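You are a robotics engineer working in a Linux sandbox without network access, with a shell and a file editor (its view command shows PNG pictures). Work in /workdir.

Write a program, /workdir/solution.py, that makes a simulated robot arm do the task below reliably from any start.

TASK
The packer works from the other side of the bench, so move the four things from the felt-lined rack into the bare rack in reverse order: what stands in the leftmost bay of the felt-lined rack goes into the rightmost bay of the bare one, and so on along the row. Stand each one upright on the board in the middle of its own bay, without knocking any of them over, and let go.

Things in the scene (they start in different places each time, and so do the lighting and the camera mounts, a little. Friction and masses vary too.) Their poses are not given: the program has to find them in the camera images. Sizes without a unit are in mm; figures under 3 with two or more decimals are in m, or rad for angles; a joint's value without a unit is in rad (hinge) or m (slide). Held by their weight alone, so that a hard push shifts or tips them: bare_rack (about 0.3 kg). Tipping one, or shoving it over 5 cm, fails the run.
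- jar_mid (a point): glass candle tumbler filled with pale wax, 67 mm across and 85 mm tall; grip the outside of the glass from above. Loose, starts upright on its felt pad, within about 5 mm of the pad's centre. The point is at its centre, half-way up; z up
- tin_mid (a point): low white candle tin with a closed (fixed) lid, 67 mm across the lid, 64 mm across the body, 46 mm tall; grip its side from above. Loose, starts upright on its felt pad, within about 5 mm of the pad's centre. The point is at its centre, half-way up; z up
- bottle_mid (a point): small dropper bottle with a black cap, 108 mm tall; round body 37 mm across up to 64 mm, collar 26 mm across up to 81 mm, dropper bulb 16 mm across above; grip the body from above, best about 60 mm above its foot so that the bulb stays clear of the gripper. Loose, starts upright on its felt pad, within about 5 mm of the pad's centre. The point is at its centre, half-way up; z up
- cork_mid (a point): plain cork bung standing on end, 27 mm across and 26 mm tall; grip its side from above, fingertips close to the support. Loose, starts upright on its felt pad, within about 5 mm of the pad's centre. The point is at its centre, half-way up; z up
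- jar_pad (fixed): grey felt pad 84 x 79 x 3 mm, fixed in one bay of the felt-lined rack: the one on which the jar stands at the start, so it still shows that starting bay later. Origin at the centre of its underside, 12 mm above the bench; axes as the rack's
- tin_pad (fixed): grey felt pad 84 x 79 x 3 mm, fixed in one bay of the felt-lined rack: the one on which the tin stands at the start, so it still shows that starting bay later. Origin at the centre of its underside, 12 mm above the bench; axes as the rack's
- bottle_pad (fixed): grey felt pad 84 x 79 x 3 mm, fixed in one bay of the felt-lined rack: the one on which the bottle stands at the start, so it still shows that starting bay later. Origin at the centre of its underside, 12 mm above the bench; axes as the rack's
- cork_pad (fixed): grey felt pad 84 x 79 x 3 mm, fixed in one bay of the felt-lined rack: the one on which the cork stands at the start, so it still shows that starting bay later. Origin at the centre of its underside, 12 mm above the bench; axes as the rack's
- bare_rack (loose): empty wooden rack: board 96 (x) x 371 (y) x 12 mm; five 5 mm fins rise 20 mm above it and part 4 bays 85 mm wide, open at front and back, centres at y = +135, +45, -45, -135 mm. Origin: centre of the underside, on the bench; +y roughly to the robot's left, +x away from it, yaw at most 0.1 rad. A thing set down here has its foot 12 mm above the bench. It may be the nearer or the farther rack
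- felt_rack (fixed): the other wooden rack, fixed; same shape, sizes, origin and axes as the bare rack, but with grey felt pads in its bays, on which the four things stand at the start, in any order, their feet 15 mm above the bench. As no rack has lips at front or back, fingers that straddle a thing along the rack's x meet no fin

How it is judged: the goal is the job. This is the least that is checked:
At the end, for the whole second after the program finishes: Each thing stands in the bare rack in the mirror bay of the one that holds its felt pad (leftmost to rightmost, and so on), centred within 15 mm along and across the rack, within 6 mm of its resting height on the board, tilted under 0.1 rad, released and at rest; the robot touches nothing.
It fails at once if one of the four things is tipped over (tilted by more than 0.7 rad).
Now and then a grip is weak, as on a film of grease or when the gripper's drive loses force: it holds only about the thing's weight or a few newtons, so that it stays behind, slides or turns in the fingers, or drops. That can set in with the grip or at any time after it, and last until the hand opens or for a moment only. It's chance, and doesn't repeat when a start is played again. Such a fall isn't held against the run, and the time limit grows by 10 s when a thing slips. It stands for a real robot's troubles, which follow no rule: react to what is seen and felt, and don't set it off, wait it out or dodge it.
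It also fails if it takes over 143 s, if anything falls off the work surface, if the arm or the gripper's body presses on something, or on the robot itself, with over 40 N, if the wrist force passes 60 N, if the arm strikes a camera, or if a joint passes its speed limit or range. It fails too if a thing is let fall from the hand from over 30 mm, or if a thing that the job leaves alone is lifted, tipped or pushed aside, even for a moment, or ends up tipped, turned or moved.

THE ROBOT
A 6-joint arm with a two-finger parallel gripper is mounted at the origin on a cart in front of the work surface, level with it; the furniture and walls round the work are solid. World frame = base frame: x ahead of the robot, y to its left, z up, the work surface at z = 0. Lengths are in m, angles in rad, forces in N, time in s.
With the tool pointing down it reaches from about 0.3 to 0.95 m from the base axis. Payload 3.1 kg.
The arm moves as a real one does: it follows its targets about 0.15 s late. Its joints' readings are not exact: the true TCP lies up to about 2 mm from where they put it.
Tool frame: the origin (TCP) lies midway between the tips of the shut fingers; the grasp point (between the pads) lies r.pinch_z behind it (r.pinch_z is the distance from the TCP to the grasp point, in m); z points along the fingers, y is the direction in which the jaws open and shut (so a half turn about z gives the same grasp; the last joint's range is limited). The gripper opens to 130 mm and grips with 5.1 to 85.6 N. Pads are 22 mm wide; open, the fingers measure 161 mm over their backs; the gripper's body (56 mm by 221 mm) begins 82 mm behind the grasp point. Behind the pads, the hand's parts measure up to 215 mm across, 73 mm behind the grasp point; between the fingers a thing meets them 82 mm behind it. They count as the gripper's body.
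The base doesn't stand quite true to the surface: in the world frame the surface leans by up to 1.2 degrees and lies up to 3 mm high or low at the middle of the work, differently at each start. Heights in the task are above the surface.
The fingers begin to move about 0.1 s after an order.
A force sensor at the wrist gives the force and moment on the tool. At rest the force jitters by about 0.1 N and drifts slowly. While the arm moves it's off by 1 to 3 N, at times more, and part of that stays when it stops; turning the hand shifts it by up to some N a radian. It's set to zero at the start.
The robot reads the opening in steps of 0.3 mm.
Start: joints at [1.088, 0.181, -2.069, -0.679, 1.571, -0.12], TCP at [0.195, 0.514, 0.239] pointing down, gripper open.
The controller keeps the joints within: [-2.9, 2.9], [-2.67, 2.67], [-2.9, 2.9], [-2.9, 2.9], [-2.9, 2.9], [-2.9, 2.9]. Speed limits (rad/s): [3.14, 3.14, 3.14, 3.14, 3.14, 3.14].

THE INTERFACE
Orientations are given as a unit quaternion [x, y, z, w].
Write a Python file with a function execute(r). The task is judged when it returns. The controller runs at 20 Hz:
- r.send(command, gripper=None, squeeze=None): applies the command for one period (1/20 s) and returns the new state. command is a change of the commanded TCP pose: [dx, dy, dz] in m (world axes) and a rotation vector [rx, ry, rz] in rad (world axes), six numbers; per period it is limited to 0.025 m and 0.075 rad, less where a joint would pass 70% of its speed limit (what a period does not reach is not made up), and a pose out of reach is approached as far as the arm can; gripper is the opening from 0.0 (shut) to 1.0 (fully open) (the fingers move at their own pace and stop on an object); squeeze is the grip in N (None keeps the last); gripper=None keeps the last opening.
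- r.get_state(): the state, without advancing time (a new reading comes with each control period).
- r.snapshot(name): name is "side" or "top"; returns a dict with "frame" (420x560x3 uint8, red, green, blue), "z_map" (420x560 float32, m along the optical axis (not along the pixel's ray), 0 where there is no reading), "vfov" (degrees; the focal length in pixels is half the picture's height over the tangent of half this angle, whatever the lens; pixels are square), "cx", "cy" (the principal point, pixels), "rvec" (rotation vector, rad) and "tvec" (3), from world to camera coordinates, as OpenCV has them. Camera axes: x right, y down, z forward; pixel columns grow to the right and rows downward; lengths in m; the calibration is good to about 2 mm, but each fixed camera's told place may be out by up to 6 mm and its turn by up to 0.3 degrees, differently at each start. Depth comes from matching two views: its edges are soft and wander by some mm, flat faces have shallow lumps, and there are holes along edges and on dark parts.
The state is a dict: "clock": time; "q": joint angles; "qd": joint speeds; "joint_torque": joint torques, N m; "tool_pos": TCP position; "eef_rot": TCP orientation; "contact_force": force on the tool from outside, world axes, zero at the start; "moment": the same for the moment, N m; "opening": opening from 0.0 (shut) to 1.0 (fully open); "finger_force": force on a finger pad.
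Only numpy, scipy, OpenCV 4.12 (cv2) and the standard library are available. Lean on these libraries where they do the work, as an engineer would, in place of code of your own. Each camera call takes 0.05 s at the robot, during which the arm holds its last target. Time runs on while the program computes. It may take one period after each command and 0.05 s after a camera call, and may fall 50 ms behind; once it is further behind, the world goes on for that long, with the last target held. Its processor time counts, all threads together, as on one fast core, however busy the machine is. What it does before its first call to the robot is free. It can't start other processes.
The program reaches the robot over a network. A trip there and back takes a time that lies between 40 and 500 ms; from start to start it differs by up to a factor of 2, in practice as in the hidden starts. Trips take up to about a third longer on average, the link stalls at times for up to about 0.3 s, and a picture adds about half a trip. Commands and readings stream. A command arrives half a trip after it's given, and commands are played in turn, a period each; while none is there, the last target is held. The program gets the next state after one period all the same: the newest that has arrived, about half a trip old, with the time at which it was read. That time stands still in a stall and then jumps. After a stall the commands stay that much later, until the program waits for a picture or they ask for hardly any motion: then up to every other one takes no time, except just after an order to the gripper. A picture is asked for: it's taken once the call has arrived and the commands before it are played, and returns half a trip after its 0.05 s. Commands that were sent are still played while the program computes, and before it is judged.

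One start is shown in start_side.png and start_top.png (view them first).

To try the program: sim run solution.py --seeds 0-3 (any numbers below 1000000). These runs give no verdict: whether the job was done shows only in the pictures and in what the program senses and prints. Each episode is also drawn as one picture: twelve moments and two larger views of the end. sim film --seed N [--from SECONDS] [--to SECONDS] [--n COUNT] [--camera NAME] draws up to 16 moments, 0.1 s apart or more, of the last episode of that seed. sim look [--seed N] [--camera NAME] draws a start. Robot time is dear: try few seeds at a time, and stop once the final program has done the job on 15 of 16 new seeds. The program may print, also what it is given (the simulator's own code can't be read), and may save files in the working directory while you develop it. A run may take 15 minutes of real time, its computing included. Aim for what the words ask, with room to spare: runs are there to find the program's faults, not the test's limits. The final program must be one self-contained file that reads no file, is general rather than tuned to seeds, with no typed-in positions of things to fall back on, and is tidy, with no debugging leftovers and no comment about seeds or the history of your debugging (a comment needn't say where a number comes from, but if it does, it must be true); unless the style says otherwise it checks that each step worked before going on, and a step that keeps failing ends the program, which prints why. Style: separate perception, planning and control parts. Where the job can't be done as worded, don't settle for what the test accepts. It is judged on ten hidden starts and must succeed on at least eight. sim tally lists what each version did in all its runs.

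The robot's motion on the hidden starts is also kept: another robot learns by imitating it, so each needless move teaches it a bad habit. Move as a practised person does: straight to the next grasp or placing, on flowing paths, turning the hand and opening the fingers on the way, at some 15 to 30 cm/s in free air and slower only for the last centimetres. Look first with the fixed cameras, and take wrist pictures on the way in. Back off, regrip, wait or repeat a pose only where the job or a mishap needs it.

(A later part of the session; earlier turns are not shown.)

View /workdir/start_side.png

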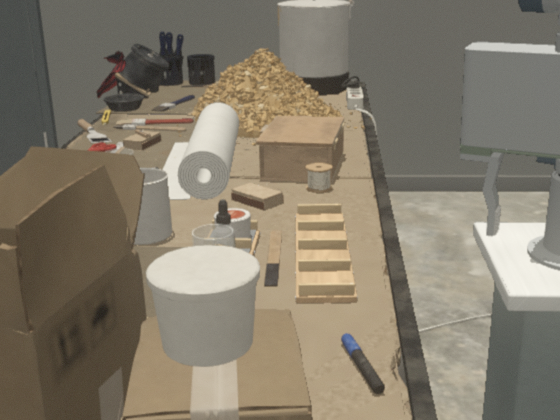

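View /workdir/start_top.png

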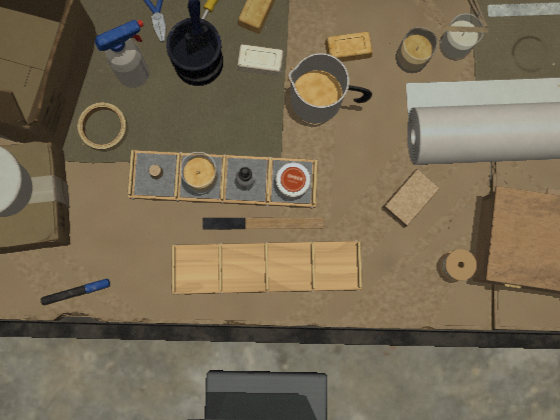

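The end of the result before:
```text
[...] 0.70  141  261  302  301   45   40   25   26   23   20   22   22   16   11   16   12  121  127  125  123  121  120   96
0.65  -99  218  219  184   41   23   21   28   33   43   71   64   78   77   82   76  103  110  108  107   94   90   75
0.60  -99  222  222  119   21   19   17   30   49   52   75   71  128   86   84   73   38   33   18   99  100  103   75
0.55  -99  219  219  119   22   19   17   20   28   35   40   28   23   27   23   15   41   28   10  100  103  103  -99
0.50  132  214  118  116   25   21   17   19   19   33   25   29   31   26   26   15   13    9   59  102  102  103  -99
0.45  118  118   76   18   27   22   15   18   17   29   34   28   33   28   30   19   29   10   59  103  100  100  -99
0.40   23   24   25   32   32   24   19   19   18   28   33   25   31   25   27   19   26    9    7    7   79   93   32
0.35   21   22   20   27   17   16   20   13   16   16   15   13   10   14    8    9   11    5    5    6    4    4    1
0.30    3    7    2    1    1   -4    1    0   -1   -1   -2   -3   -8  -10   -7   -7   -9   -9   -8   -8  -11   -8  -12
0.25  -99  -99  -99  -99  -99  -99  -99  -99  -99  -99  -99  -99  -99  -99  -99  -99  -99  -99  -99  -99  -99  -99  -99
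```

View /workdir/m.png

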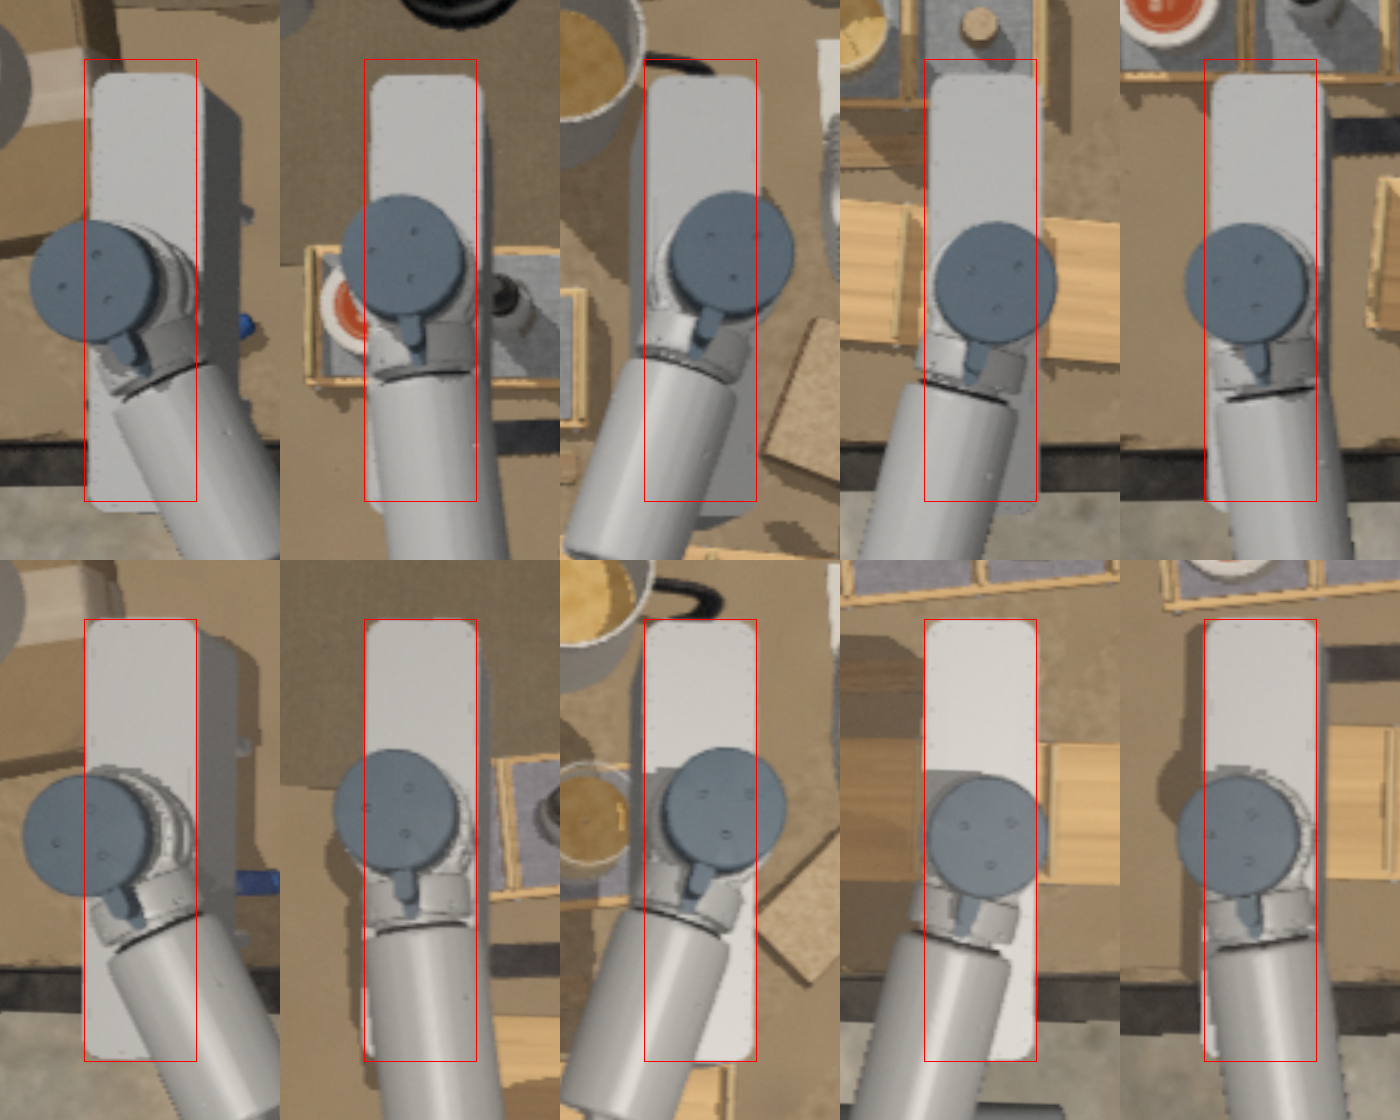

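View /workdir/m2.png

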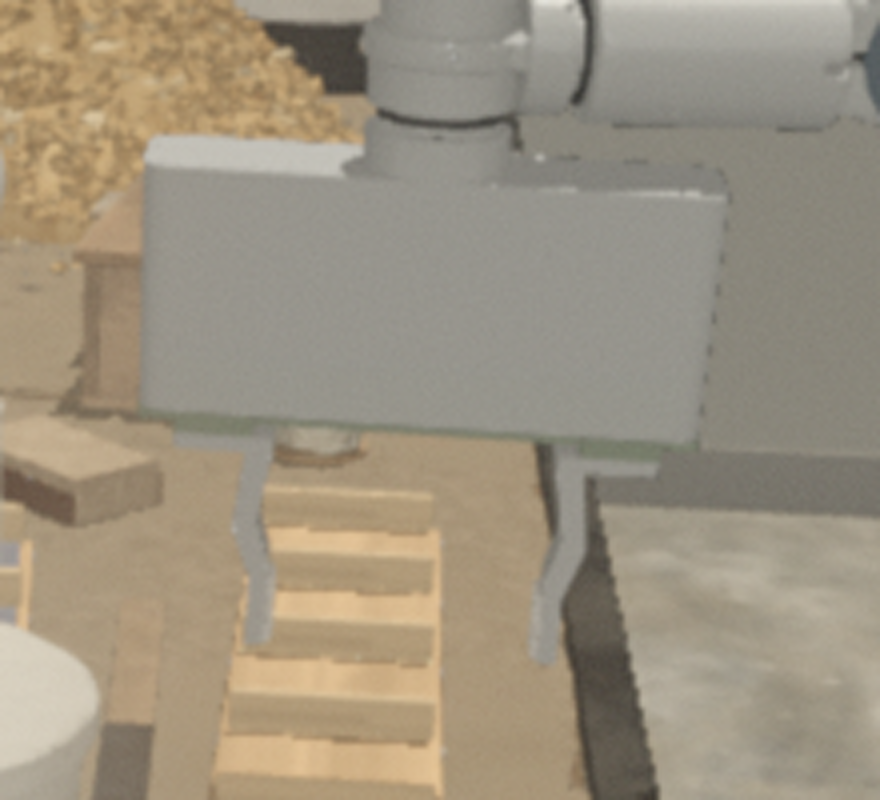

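```bash
cd /workdir; cat > p0.py <<'E'
"""Move four things from the felt-lined rack to the mirror bays of the bare rack.

Perception and planning work in the bench frame (the base frame, tilted and lifted so that the
bench is its plane z = 0). Lengths are in m.
"""
import itertools
from dataclasses import dataclass

import cv2
import numpy as np
from scipy import ndimage, optimize
from scipy.interpolate import BPoly
from scipy.spatial.transform import Rotation

cv2.setNumThreads(1)

UP = np.array([0.0, 0.0, 1.0])

# The racks
RACK_HALF = np.array([0.048, 0.1855])
BOARD_TOP, FELT_TOP, FIN_TOP = 0.012, 0.015, 0.032
BAY_Y = (0.135, 0.045, -0.045, -0.135)
FIN_Y = (0.18, 0.09, 0.0, -0.09, -0.18)

# The hand
BODY_HALF = np.array([0.1105, 0.028])   # along and across the jaws' travel
BODY_TOP = 0.199                        # from the fingertips up to the body's flat top
BODY_BOTTOM = 0.084
FINGER_BACK, PAD_HALF, STROKE = 0.016, 0.011, 0.130


@dataclass(frozen=True)
class Kind:
    name: str
    width: float     # between the pads
    radius: float
    height: float
    tips: float      # height of the fingertips above the foot when gripping
    squeeze: float
    steps: tuple     # shape seen from above: (radius, height) of ever narrower discs
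    rims: tuple      # (radius, height) of the circles that show as edges from above


KINDS = (
    Kind("jar", 0.067, 0.0335, 0.085, 0.045, 20.0, ((0.0335, 0.072),),
         ((0.0335, 0.085), (0.030, 0.070))),
    Kind("tin", 0.065, 0.0335, 0.046, 0.014, 16.0, ((0.0335, 0.046),),
         ((0.0335, 0.046),)),
    Kind("bottle", 0.037, 0.0185, 0.108, 0.043, 14.0, ((0.0185, 0.062), (0.013, 0.081), (0.008, 0.100)),
         ((0.0185, 0.058), (0.013, 0.081))),
    Kind("cork", 0.027, 0.0135, 0.026, 0.006, 10.0, ((0.0135, 0.024),),
         ((0.0135, 0.026),)),
)


class Failure(Exception):
    """A step cannot be done; the text says why."""


def turn(yaw):
    """Matrix that turns plane row vectors by yaw."""
    c, s = np.cos(yaw), np.sin(yaw)
    return np.array([[c, s], [-s, c]])


def at_height(xy, z):
    xy = np.asarray(xy, float)
    return np.concatenate([xy, np.broadcast_to(z, xy.shape[:-1])[..., None]], axis=-1)


def grid(xs, ys):
    return np.stack(np.meshgrid(xs, ys, indexing="ij"), axis=-1)


def span(half, step):
    return np.linspace(-half, half, 2 * int(round(half / step)) + 1)


@dataclass
class Rack:
    centre: np.ndarray
    yaw: float

    def place(self, local):
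        return np.asarray(local) @ turn(self.yaw) + self.centre

    def local(self, xy):
        return (np.asarray(xy) - self.centre) @ turn(-self.yaw)

    def bay(self, index):
        return self.place([0.0, BAY_Y[index]])


@dataclass
class Thing:
    kind: Kind
    foot: np.ndarray   # centre of the underside
    goal: int          # bay of the bare rack


@dataclass
class Bench:
    """Pose of the bench frame in the base frame."""
    rot: Rotation
    origin: np.ndarray

    def to_base(self, p):
        return self.rot.apply(p) + self.origin

    def from_base(self, p):
        return self.rot.inv().apply(p - self.origin)


# ---------------------------------------------------------------- perception

class View:
    """One picture, with its depth as points in the frame `bench`."""

    def __init__(self, shot, bench):
        depth = shot["z_map"]
        rows, cols = depth.shape
        self.focal = rows / 2 / np.tan(np.radians(shot["vfov"]) / 2)
        self.principal = np.array([shot["cx"], shot["cy"]])
        rot = Rotation.from_rotvec(np.ravel(shot["rvec"]))
        self.rot = (rot * bench.rot).as_matrix()
        self.shift = rot.apply(bench.origin) + np.ravel(shot["tvec"])
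        self.colour = shot["frame"].astype(np.float32)
        self.valid = depth > 0
        nearest = ndimage.distance_transform_edt(~self.valid, return_distances=False, return_indices=True)
        depth = cv2.medianBlur(depth[tuple(nearest)], 3)
        pixels = np.stack(np.meshgrid(np.arange(cols), np.arange(rows)), axis=-1)
        rays = at_height((pixels - self.principal) / self.focal, 1.0)
        self.points = (rays * depth[..., None] - self.shift) @ self.rot
        self.height = self.points[..., 2].astype(np.float32)

    def sample(self, image, points):
        """Values of `image` where the 3-D points appear in the picture."""
        cam = points @ self.rot.T + self.shift
        pixels = (cam[..., :2] / cam[..., 2:] * self.focal + self.principal).astype(np.float32)
        values = cv2.remap(image, pixels.reshape(-1, points.shape[-2], 2), None, cv2.INTER_LINEAR,
                           borderMode=cv2.BORDER_REPLICATE)
        return values.reshape(points.shape[:-1] + image.shape[2:])

    def step(self, image, points, normals, gap=0.0015):
        """How much `image` falls across an edge through the points, along the normals."""
        return self.sample(image, points - gap * normals) - self.sample(image, points + gap * normals)


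def find_bench(shot):
    """Fit the bench's plane to the low points in front of the robot."""
    p = View(shot, Bench(Rotation.identity(), np.zeros(3))).points[::4, ::4].reshape(-1, 3)
    p = p[(p[:, 0] > 0.33) & (p[:, 0] < 0.8) & (abs(p[:, 1]) < 0.4) & (abs(p[:, 2]) < 0.03)]
    if len(p) < 500:
        raise Failure("the top camera does not see the bench")
    basis = at_height(p[:, :2], 1.0)
    keep = np.ones(len(p), bool)
    for above in (0.004, 0.003, 0.003, 0.003, 0.004, 0.004):
        plane = np.linalg.lstsq(basis[keep], p[keep, 2], rcond=None)[0]
        rise = p[:, 2] - basis @ plane
        keep = (rise < above) & (rise > -0.008)
    return Bench(Rotation.from_rotvec([plane[1], -plane[0], 0.0]), plane[2] * UP)


def find_racks(view):
    """Both racks: matched on the height map, then refined on the colour edges."""
    cell = 0.004
    area = grid(np.arange(0.24, 0.88, cell), span(0.44, cell))
    heights = np.clip(view.sample(view.height, at_height(area, BOARD_TOP)), -0.01, 0.04)
    patch = grid(span(0.08, cell), span(0.208, cell))
    yaws = span(0.12, 0.03)
    costs = []
    for yaw in yaws:
        x, y = np.moveaxis(abs(patch @ turn(-yaw)), -1, 0)
        board = (x < RACK_HALF[0]) & (y < RACK_HALF[1])
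        fins = board & (np.min([abs(y - fin) for fin in FIN_Y], axis=0) < 0.005)
        mask = (x < RACK_HALF[0] + 0.014) & (y < RACK_HALF[1] + 0.016)
        mask &= np.min([np.hypot(x, y - bay) for bay in BAY_Y], axis=0) > 0.042
        model = (board * 0.013 + fins * 0.008).astype(np.float32)
        costs.append(cv2.matchTemplate(heights, model, cv2.TM_SQDIFF, mask=mask.astype(np.float32)) / mask.sum())
    costs = np.array(costs)
    racks = []
    for _ in range(2):
        k, i, j = np.unravel_index(np.argmin(costs), costs.shape)
        if costs[k, i, j] > 0.012 ** 2:
            raise Failure("the top camera does not show two racks")
        centre = area[i + patch.shape[0] // 2, j + patch.shape[1] // 2]
        racks.append(refine_rack(view, Rack(centre, yaws[k])))
        reach = int(2 * RACK_HALF[0] / cell)
        costs[:, max(i - reach, 0):i + reach] = np.inf
    return racks


def refine_rack(view, rack):
    """Lay the rack's outline on the edges at which the pale wood ends."""
    wood = np.ascontiguousarray(view.colour[..., 0])
    sides = grid([-RACK_HALF[0], RACK_HALF[0]], span(0.175, 0.005)).reshape(-1, 2)
    ends = grid(span(0.042, 0.002), [-RACK_HALF[1], RACK_HALF[1]]).reshape(-1, 2)
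    outline = np.vstack([sides, ends])
    normals = np.vstack([np.sign(sides) * [1, 0], np.sign(ends) * [0, 1]])

    def contrast(shifts, yaw):
        points = at_height(outline @ turn(yaw) + shifts[..., None, :], BOARD_TOP)
        return np.tanh(view.step(wood, points, at_height(normals @ turn(yaw), 0.0)) / 40).mean(axis=-1)

    for reach, step, swing in ((0.009, 0.0015, 0.032), (0.0015, 0.0005, 0.006)):
        shifts = rack.centre + grid(span(reach, step), span(reach, step)).reshape(-1, 2)
        yaws = rack.yaw + span(swing, swing / 4)
        scores = np.array([contrast(shifts, yaw) for yaw in yaws])
        k, i = np.unravel_index(np.argmax(scores), scores.shape)
        rack = Rack(shifts[i], yaws[k])
    return rack


def shape_misfit(view, kind, feet):
    """Mean distance between the height map and `kind` standing on each of `feet`."""
    disc = grid(span(0.032, 0.004), span(0.032, 0.004)).reshape(-1, 2)
    disc = disc[np.hypot(*disc.T) < min(kind.radius + 0.014, 0.031)]
    model = np.zeros(len(disc))
    for radius, height in kind.steps:
        model[np.hypot(*disc.T) < radius] = height
    points = feet[..., None, :] + at_height(disc, model)
    return abs(view.sample(view.height, points) - points[..., 2]).mean(axis=-1)


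def centre_thing(view, kind, foot, reach):
    """Lay the thing's circles on the colour edges near `foot`; returns the foot and the edges' strength."""
    angles = np.linspace(0, 2 * np.pi, 48, endpoint=False)
    normals = at_height(np.c_[np.cos(angles), np.sin(angles)], 0.0)
    for half, step in ((reach, 0.001), (0.001, 0.00033)):
        feet = foot + at_height(grid(span(half, step), span(half, step)).reshape(-1, 2), 0.0)
        steps = [view.step(view.colour, feet[:, None] + radius * normals + height * UP, normals, 0.001)
                 for radius, height in kind.rims]
        scores = np.tanh(np.linalg.norm(steps, axis=-1) / 60).mean(axis=(0, 2))
        foot = feet[np.argmax(scores)]
    return foot, scores.max()


def survey(view):
    """The felt-lined rack, the bare rack and the four things."""
    def load(rack):
        middles = rack.place(grid(span(0.02, 0.005), BAY_Y))
        return view.sample(view.height, at_height(middles, FIN_TOP)).mean()

    bare, felt = sorted(find_racks(view), key=load)
    pads = at_height([felt.bay(i) for i in range(4)], FELT_TOP)
    play = at_height(grid(span(0.006, 0.003), span(0.006, 0.003)).reshape(-1, 2), 0.0)
    misfit = np.array([shape_misfit(view, kind, pads[:, None] + play).min(axis=1) for kind in KINDS])
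    things = []
    for k, bay in zip(*optimize.linear_sum_assignment(misfit)):
        if misfit[k, bay] > 0.02:
            raise Failure(f"no {KINDS[k].name} is seen in the felt-lined rack")
        things.append(Thing(KINDS[k], centre_thing(view, KINDS[k], pads[bay], 0.009)[0], 3 - bay))
    return felt, bare, things


def find_hand(view, tips, rot):
    """How far the hand appears in the picture from where the arm puts it, or None if it is not seen.

    The mark is the outer end of the flat top of the gripper's body, which the arm does not cover.
    """
    along, across, up = rot.apply([0, 1, 0]), rot.apply([1, 0, 0]), rot.apply([0, 0, -1])
    along = along * np.sign(along[:2] @ tips[:2])
    axes = np.array([along, across, up])
    top = tips + BODY_TOP * up
    face = top + at_height(grid(np.linspace(0.07, 0.09, 9), span(0.012, 0.003)).reshape(-1, 2), 0.0) @ axes
    rise = np.median(view.sample(view.height, face) - face[:, 2])
    if abs(rise) > 0.015:
        return None
    unlike = np.linalg.norm(view.colour - np.median(view.sample(view.colour, face), axis=0), axis=-1)
    alike = np.exp(-unlike / 60).astype(np.float32)
    sides = grid(np.linspace(0.06, 0.098, 15), [-BODY_HALF[1], BODY_HALF[1]]).reshape(-1, 2)
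    end = grid([BODY_HALF[0]], span(0.017, 0.001)).reshape(-1, 2)
    outline = top + rise * UP + at_height(np.vstack([sides, end]), 0.0) @ axes
    normals = at_height(np.vstack([np.sign(sides) * [0, 1], np.sign(end) * [1, 0]]), 0.0) @ axes
    shifts = at_height(grid(span(0.016, 0.0005), span(0.016, 0.0005)).reshape(-1, 2), 0.0)
    scores = view.step(alike, outline + shifts[:, None], normals).mean(axis=1)
    return shifts[np.argmax(scores)] + rise * UP if scores.max() > 0.25 else None
E
cat > t0.py <<'E'
import pickle,glob,time,sys
from p0 import *
tiles=[]
shots=[pickle.load(open(f,'rb'))['top'] for f in sorted(glob.glob('data/c*'))]+[pickle.load(open(f,'rb'))[1][0][1] for f in sorted(glob.glob('data/h*'))]
for s in shots:
    t=time.process_time();b=find_bench(s);v=View(s,b);felt,bare,th=survey(v);t=time.process_time()-t
    print('%.2f'%t,b.rot.as_rotvec().round(4),(b.to_base([.5,0,0])[2]*1000).round(1),felt.centre.round(3),round(felt.yaw,3),bare.centre.round(3),round(bare.yaw,3),[(x.kind.name,(1000*(felt.local(x.foot[:2])-[0,BAY_Y[3-x.goal]])).round(1).tolist(),round(1000*shape_misfit(v,x.kind,x.foot[None])[0])) for x in th])
    def px(p):
        c=p@v.rot.T+v.shift;return ((c[...,:2]/c[...,2:]*v.focal+v.principal-[125,130]+.5)*3-.5)
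    im=cv2.resize(s['frame'][130:315,125:440,::-1],None,fx=3,fy=3,interpolation=2)
    def dots(p,c):
        for q in px(p): cv2.circle(im,tuple(np.round(q).astype(int)),1,c,-1)
    for r in (felt,bare):
        dots(at_height(r.place(grid([-.048,.048],span(.1855,.02)).reshape(-1,2)),.012),(255,0,0))
        dots(at_height(r.place(grid(span(.048,.012),FIN_Y).reshape(-1,2)),.032),(0,0,255))
    a=np.linspace(0,6.28,17)
    for x in th:
        for R,h in x.kind.rims: dots(x.foot+at_height(np.c_[np.cos(a),np.sin(a)]*R,h),(0,255,0))
    tiles.append(im)
for k in (0,1): cv2.imwrite(f'm{k}.png',np.vstack([np.hstack(tiles[6*k+i:6*k+i+2]) for i in (0,2,4)]))
for f in sorted(glob.glob('data/h*')):
    sh=pickle.load(open(f,'rb'))[1];b=find_bench(sh[0][1])
    for s,t,_ in sh[1:]: print(1000*find_hand(View(t,b),b.from_base(s['tool_pos']),b.rot.inv()*Rotation.from_quat(s['eef_rot'])))
E
python3 t0.py
```

View /workdir/m0.png

View /workdir/m1.png

```text
Traceback (most recent call last):
  File "/workdir/t0.py", line 6, in <module>
    t=time.process_time();b=find_bench(s);v=View(s,b);felt,bare,th=survey(v);t=time.process_time()-t
                                                                   ~~~~~~^^^
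  File "/workdir/p0.py", line 251, in survey
    raise Failure(f"no {KINDS[k].name} is seen in the felt-lined rack")
p0.Failure: no jar is seen in the felt-lined rack
```

```text
The path /workdir/m0.png does not exist. Please provide a valid path.
```

```text
The path /workdir/m1.png does not exist. Please provide a valid path.
```

```bash
cd /workdir; cat > t1.py <<'E'
import pickle,glob
from p0 import *
np.set_printoptions(precision=3,suppress=True)
for f in sorted(glob.glob('data/c*'))[:3]:
    s=pickle.load(open(f,'rb'))['top'];b=find_bench(s);v=View(s,b);rs=find_racks(v);print(b.rot.as_rotvec(),b.origin,rs)
    print(v.height[230:290:10,130:400:30])
    for r in rs:
      pads = at_height([r.bay(i) for i in range(4)], FELT_TOP)
      print(np.array([shape_misfit(v,k,pads) for k in KINDS]))
E
python3 t1.py
```

```text
[ 0.017 -0.013  0.   ] [-0.    -0.    -0.002] [Rack(centre=array([ 0.448, -0.066]), yaw=np.float64(-0.08049999999999999)), Rack(centre=array([ 0.617, -0.006]), yaw=np.float64(0.019))]
[[ 0.003  0.001 -0.001  0.004  0.009 -0.002  0.002  0.001  0.001]
 [ 0.002  0.    -0.001  0.004  0.012  0.011  0.012  0.02   0.014]
 [-0.     0.001 -0.001 -0.002  0.012  0.009  0.011  0.015  0.012]
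 [-0.001  0.002 -0.    -0.003  0.013  0.012  0.01   0.016  0.014]
 [ 0.001 -0.002  0.005 -0.001  0.015  0.014  0.014  0.013  0.013]
 [ 0.     0.006  0.003  0.     0.005  0.005  0.011  0.009  0.013]]
[[0.074 0.076 0.073 0.076]
 [0.048 0.05  0.047 0.05 ]
 [0.03  0.032 0.029 0.032]
 [0.008 0.011 0.008 0.011]]
[[0.07  0.038 0.048 0.023]
 [0.044 0.008 0.032 0.004]
 [0.027 0.038 0.018 0.042]
 [0.005 0.038 0.036 0.044]]
[0.006 0.012 0.   ] [0.    0.    0.004] [Rack(centre=array([0.444, 0.089]), yaw=np.float64(-0.016999999999999998)), Rack(centre=array([0.612, 0.048]), yaw=np.float64(0.0885))]
[[-0.001  0.007  0.011  0.004  0.01   0.013  0.012 -0.002 -0.002]
 [ 0.001  0.012  0.019  0.01   0.01   0.011  0.011  0.001 -0.   ]
 [ 0.001  0.016  0.018  0.011  0.013  0.014  0.009 -0.001 -0.   ]
 [ 0.001  0.016  0.023  0.015  0.011  0.013  0.012 -0.    -0.001]
 [-0.     0.016  0.025  0.013  0.009  0.015  0.011  0.001  0.001]
 [-0.001  0.004  0.004  0.003  0.004  0.004  0.004 -0.     0.001]]
[[0.073 0.075 0.075 0.077]
 [0.048 0.049 0.049 0.051]
 [0.03  0.031 0.031 0.033]
 [0.008 0.009 0.009 0.011]]
[[0.035 0.022 0.071 0.044]
 [0.007 0.005 0.044 0.028]
 [0.035 0.041 0.027 0.022]
 [0.036 0.045 0.004 0.033]]
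[ 0.003 -0.025  0.   ] [-0.    -0.    -0.014] [Rack(centre=array([ 0.442, -0.06 ]), yaw=np.float64(-0.0665)), Rack(centre=array([0.612, 0.037]), yaw=np.float64(0.016))]
[[-0.    -0.001  0.     0.001  0.     0.    -0.001  0.002 -0.001]
 [ 0.002 -0.001  0.     0.001  0.01   0.014  0.009  0.015  0.01 ]
 [-0.    -0.001  0.     0.001  0.013  0.013  0.009  0.014  0.014]
 [-0.     0.004  0.002 -0.003  0.013  0.01   0.011  0.01   0.013]
 [ 0.007 -0.002  0.002 -0.001  0.012  0.01   0.015  0.013  0.013]
 [ 0.    -0.001  0.003 -0.     0.008  0.015  0.013  0.012  0.013]]
[[0.076 0.075 0.076 0.073]
 [0.05  0.049 0.05  0.047]
 [0.031 0.031 0.032 0.029]
 [0.01  0.009 0.01  0.008]]
[[0.021 0.071 0.03  0.054]
 [0.005 0.045 0.003 0.035]
 [0.035 0.028 0.038 0.018]
 [0.042 0.005 0.039 0.025]]
```

```bash
cd /workdir; cat > t1.py <<'E'
import pickle,glob
from p0 import *
np.set_printoptions(precision=0,suppress=True,linewidth=200)
for f in sorted(glob.glob('data/c*'))[:3]:
    s=pickle.load(open(f,'rb'))['top'];b=find_bench(s);v=View(s,b);rs=find_racks(v)
    r=max(rs,key=lambda r:r.centre[0])
    for i in range(4):
      p=v.points[v.valid];d=np.hypot(*(p[:,:2]-r.bay(i)).T)
      print(np.array([1000*(np.median(p[(d>a)&(d<a+.004),2])-.015) for a in np.arange(0,.044,.004)]))
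    print()
E
python3 t1.py
```

```text
[20. 17. 13.  6.  1. -1. -1. -1. -0.  0.  0.]
[44. 44. 44. 44. 44. 45. 44. 43. 35. 15.  3.]
[92. 95. 86. 73. 52. 17.  6.  2.  1.  1.  0.]
[48. 46. 47. 47. 47. 49. 50. 54. 48. 18.  4.]

[44. 44. 44. 43. 43. 42. 40. 33. 17.  6.  4.]
[49. 49. 49. 48. 49. 50. 51. 53. 42. 11.  5.]
[22. 19. 11.  3.  0. -1. -1. -1. -0.  0.  0.]
[85. 73. 62. 54. 36. 16.  3.  1.  1.  1.  1.]

[50. 49. 48. 48. 49. 51. 53. 39. 10.  2.  1.]
[19. 17. 12.  4. -0. -2. -2. -2. -2. -1. -1.]
[45. 45. 46. 46. 46. 45. 45. 39. 24.  8.  4.]
[84. 81. 75. 56. 33.  8.  0. -2. -2. -2. -1.]
```

```bash
cd /workdir; python3 - <<'E'
s=open('p0.py').read()
a=s.index('    rims: tuple');b=s.index('class Failure')
s=s[:a]+'''    rims: tuple      # (radius, height) of the circles that show as edges from above
    tints: tuple     # (radius, height, colour as shares of red, green and blue) of circles on its top


WAX, WHITE, RED, TAN = (0.43, 0.36, 0.21), (0.34, 0.335, 0.325), (0.58, 0.26, 0.16), (0.42, 0.34, 0.24)
KINDS = (
    Kind("jar", 0.067, 0.0335, 0.085, 0.045, 20.0, ((0.0335, 0.050),),
         ((0.0335, 0.085), (0.030, 0.049)), ((0.016, 0.049, WAX), (0.026, 0.049, WAX))),
    Kind("tin", 0.065, 0.0335, 0.046, 0.014, 16.0, ((0.0335, 0.046),),
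         ((0.0335, 0.046),), ((0.016, 0.046, RED), (0.029, 0.046, WHITE))),
    Kind("bottle", 0.037, 0.0185, 0.108, 0.043, 14.0, ((0.0185, 0.055), (0.013, 0.075), (0.008, 0.088)),
         ((0.0185, 0.058), (0.013, 0.081)), ((0.010, 0.081, WHITE),)),
    Kind("cork", 0.027, 0.0135, 0.026, 0.006, 10.0, ((0.0135, 0.012), (0.009, 0.020)),
         ((0.0135, 0.026),), ((0.007, 0.026, TAN),)),
)


'''+s[b:]
s=s.replace('''def centre_thing(''','''def tint_misfit(view, kind, foot):
    """How far the colours seen differ from those of `kind` standing on `foot`."""
    errors = []
    for radius, height, tint in kind.tints:
        colour = np.median(view.sample(view.colour, foot + radius * RING + height * UP), axis=0) + 1
        errors.append(np.linalg.norm(colour / colour.sum() - tint))
    return np.mean(errors)


def centre_thing(''')
s=s.replace('''    angles = np.linspace(0, 2 * np.pi, 48, endpoint=False)
    normals = at_height(np.c_[np.cos(angles), np.sin(angles)], 0.0)
''','').replace("radius * normals + height * UP, normals, 0.001","radius * RING + height * UP, RING, 0.001")
s=s.replace('''1.0])

# The racks''','''1.0])
RING = np.array([[np.cos(a), np.sin(a), 0.0] for a in np.linspace(0, 2 * np.pi, 48, endpoint=False)])

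# The racks''')
s=s.replace('''    things = []
''','''    tints = np.array([[tint_misfit(view, kind, pad) for pad in pads] for kind in KINDS])
    print((1000*(misfit+.1*tints)).round().tolist())
    things = []
''').replace("linear_sum_assignment(misfit)","linear_sum_assignment(misfit + 0.1 * tints)")
open('p0.py','w').write(s)
E
python3 t0.py
```

View /workdir/m0.png

View /workdir/m1.png

```text
[[63.0, 23.0, 48.0, 6.0], [58.0, 6.0, 47.0, 16.0], [24.0, 56.0, 18.0, 46.0], [7.0, 45.0, 44.0, 46.0]]
0.13 [ 0.0165 -0.0131  0.    ] 4.4 [ 0.617 -0.006] 0.019 [ 0.448 -0.066] -0.08 [('jar', [-1.4, -2.3], 4), ('tin', [-4.3, 3.1], 4), ('bottle', [-5.0, -0.2], 16), ('cork', [-7.7, -3.2], 4)]
[[26.0, 3.0, 62.0, 43.0], [8.0, 19.0, 59.0, 42.0], [56.0, 47.0, 26.0, 19.0], [42.0, 47.0, 5.0, 35.0]]
0.13 [0.0057 0.0121 0.    ] -2.0 [0.612 0.048] 0.088 [0.444 0.089] -0.017 [('jar', [0.9, -0.8], 3), ('tin', [-0.2, -2.3], 6), ('bottle', [1.0, 3.9], 19), ('cork', [-5.3, 0.5], 4)]
[[6.0, 64.0, 22.0, 52.0], [20.0, 60.0, 3.0, 50.0], [39.0, 25.0, 58.0, 14.0], [38.0, 7.0, 48.0, 36.0]]
0.13 [ 0.003  -0.0251  0.    ] -1.7 [0.612 0.037] 0.016 [ 0.442 -0.06 ] -0.066 [('jar', [0.0, 2.0], 4), ('tin', [-1.7, -2.0], 2), ('bottle', [-3.3, 1.7], 13), ('cork', [-1.0, -2.7], 3)]
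[[23.0, 47.0, 63.0, 5.0], [5.0, 46.0, 59.0, 19.0], [54.0, 15.0, 24.0, 43.0], [49.0, 35.0, 6.0, 45.0]]
0.12 [ 0.0138 -0.0059  0.    ] 1.1 [0.626 0.027] -0.087 [ 0.445 -0.023] -0.064 [('jar', [3.3, 0.6], 3), ('tin', [1.5, 2.5], 4), ('bottle', [1.8, 2.5], 18), ('cork', [1.7, -0.5], 4)]
[[7.0, 25.0, 61.0, 48.0], [21.0, 6.0, 58.0, 46.0], [38.0, 60.0, 24.0, 17.0], [38.0, 45.0, 8.0, 38.0]]
0.12 [-0.0023  0.0101  0.    ] 5.3 [0.621 0.033] 0.004 [0.442 0.083] 0.014 [('jar', [3.0, 1.7], 4), ('tin', [-1.7, 1.0], 4), ('bottle', [1.7, 1.3], 16), ('cork', [1.0, 1.7], 6)]
[[45.0, 59.0, 22.0, 9.0], [44.0, 55.0, 7.0, 20.0], [18.0, 24.0, 56.0, 40.0], [39.0, 14.0, 52.0, 42.0]]
0.12 [ 0.0168 -0.0052  0.    ] 0.3 [0.61  0.027] -0.048 [0.451 0.045] -0.094 [('jar', [-2.8, 9.9], 4), ('tin', [1.4, 5.7], 4), ('bottle', [-5.0, 6.1], 17), ('cork', [-7.1, 9.0], 4)]
[[64.0, 8.0, 48.0, 23.0], [60.0, 22.0, 46.0, 10.0], [26.0, 36.0, 17.0, 53.0], [8.0, 39.0, 42.0, 47.0]]
0.13 [0.0027 0.0053 0.    ] 1.9 [0.616 0.094] -0.009 [0.45  0.056] 0.06 [('jar', [3.0, -3.0], 4), ('tin', [2.0, -4.3], 5), ('bottle', [-5.6, -3.1], 15), ('cork', [-7.0, -3.4], 6)]
[[25.0, 64.0, 5.0, 47.0], [5.0, 60.0, 23.0, 46.0], [58.0, 26.0, 46.0, 16.0], [47.0, 7.0, 47.0, 35.0]]
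0.12 [ 0.0202 -0.0219  0.    ] -0.8 [0.619 0.097] -0.054 [0.452 0.072] 0.066 [('jar', [0.2, 2.0], 4), ('tin', [-0.9, -2.7], 4), ('bottle', [1.1, -1.6], 17), ('cork', [0.2, -4.7], 3)]
[[8.0, 45.0, 61.0, 24.0], [22.0, 44.0, 57.0, 5.0], [42.0, 18.0, 24.0, 61.0], [41.0, 44.0, 7.0, 47.0]]
0.13 [-0.0065  0.0049  0.    ] 4.5 [0.631 0.103] 0.051 [ 0.46  -0.043] 0.08 [('jar', [2.3, -1.1], 5), ('tin', [-1.0, 0.7], 3), ('bottle', [-3.9, -4.1], 18), ('cork', [-6.8, -2.3], 4)]
[[62.0, 7.0, 29.0, 46.0], [59.0, 21.0, 8.0, 44.0], [25.0, 41.0, 55.0, 18.0], [6.0, 42.0, 47.0, 33.0]]
0.12 [-0.0001  0.0013  0.    ] 1.9 [0.617 0.047] -0.027 [ 0.441 -0.053] 0.042 [('jar', [1.7, -2.3], 4), ('tin', [-1.0, 1.3], 6), ('bottle', [0.6, 2.7], 15), ('cork', [-1.5, -4.7], 5)]
[[23.0, 45.0, 5.0, 63.0], [3.0, 44.0, 17.0, 59.0], [50.0, 19.0, 47.0, 26.0], [46.0, 38.0, 44.0, 6.0]]
0.12 [-0.0054 -0.0135  0.    ] 1.9 [0.604 0.078] -0.006 [ 0.435 -0.096] -0.087 [('jar', [-1.0, 1.3], 4), ('tin', [-0.3, -2.3], 3), ('bottle', [-0.3, -0.3], 19), ('cork', [1.0, -1.7], 3)]
[[18.0, 48.0, 59.0, 5.0], [7.0, 47.0, 55.0, 18.0], [55.0, 18.0, 25.0, 43.0], [46.0, 37.0, 7.0, 42.0]]
0.13 [0.0144 0.0049 0.    ] 1.8 [0.629 0.04 ] 0.093 [ 0.445 -0.011] -0.015 [('jar', [0.6, 3.3], 4), ('tin', [-4.4, -0.3], 3), ('bottle', [-4.2, 1.4], 17), ('cork', [0.9, -1.4], 5)]
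[-7.         -3.5         2.15559326]
[-8.         -2.5         1.02579839]
[-8.5       -2.         1.3150288]
[-7.         -3.          0.96208832]
[-8.         -3.5         3.14372662]
[ 0.5        -0.5         0.39018393]
[ 0.         -1.          0.32943181]
[-1.          0.         -0.45849911]
[ 0.         -0.5        -0.76255011]
[ 0.5         0.         -0.93276434]
```

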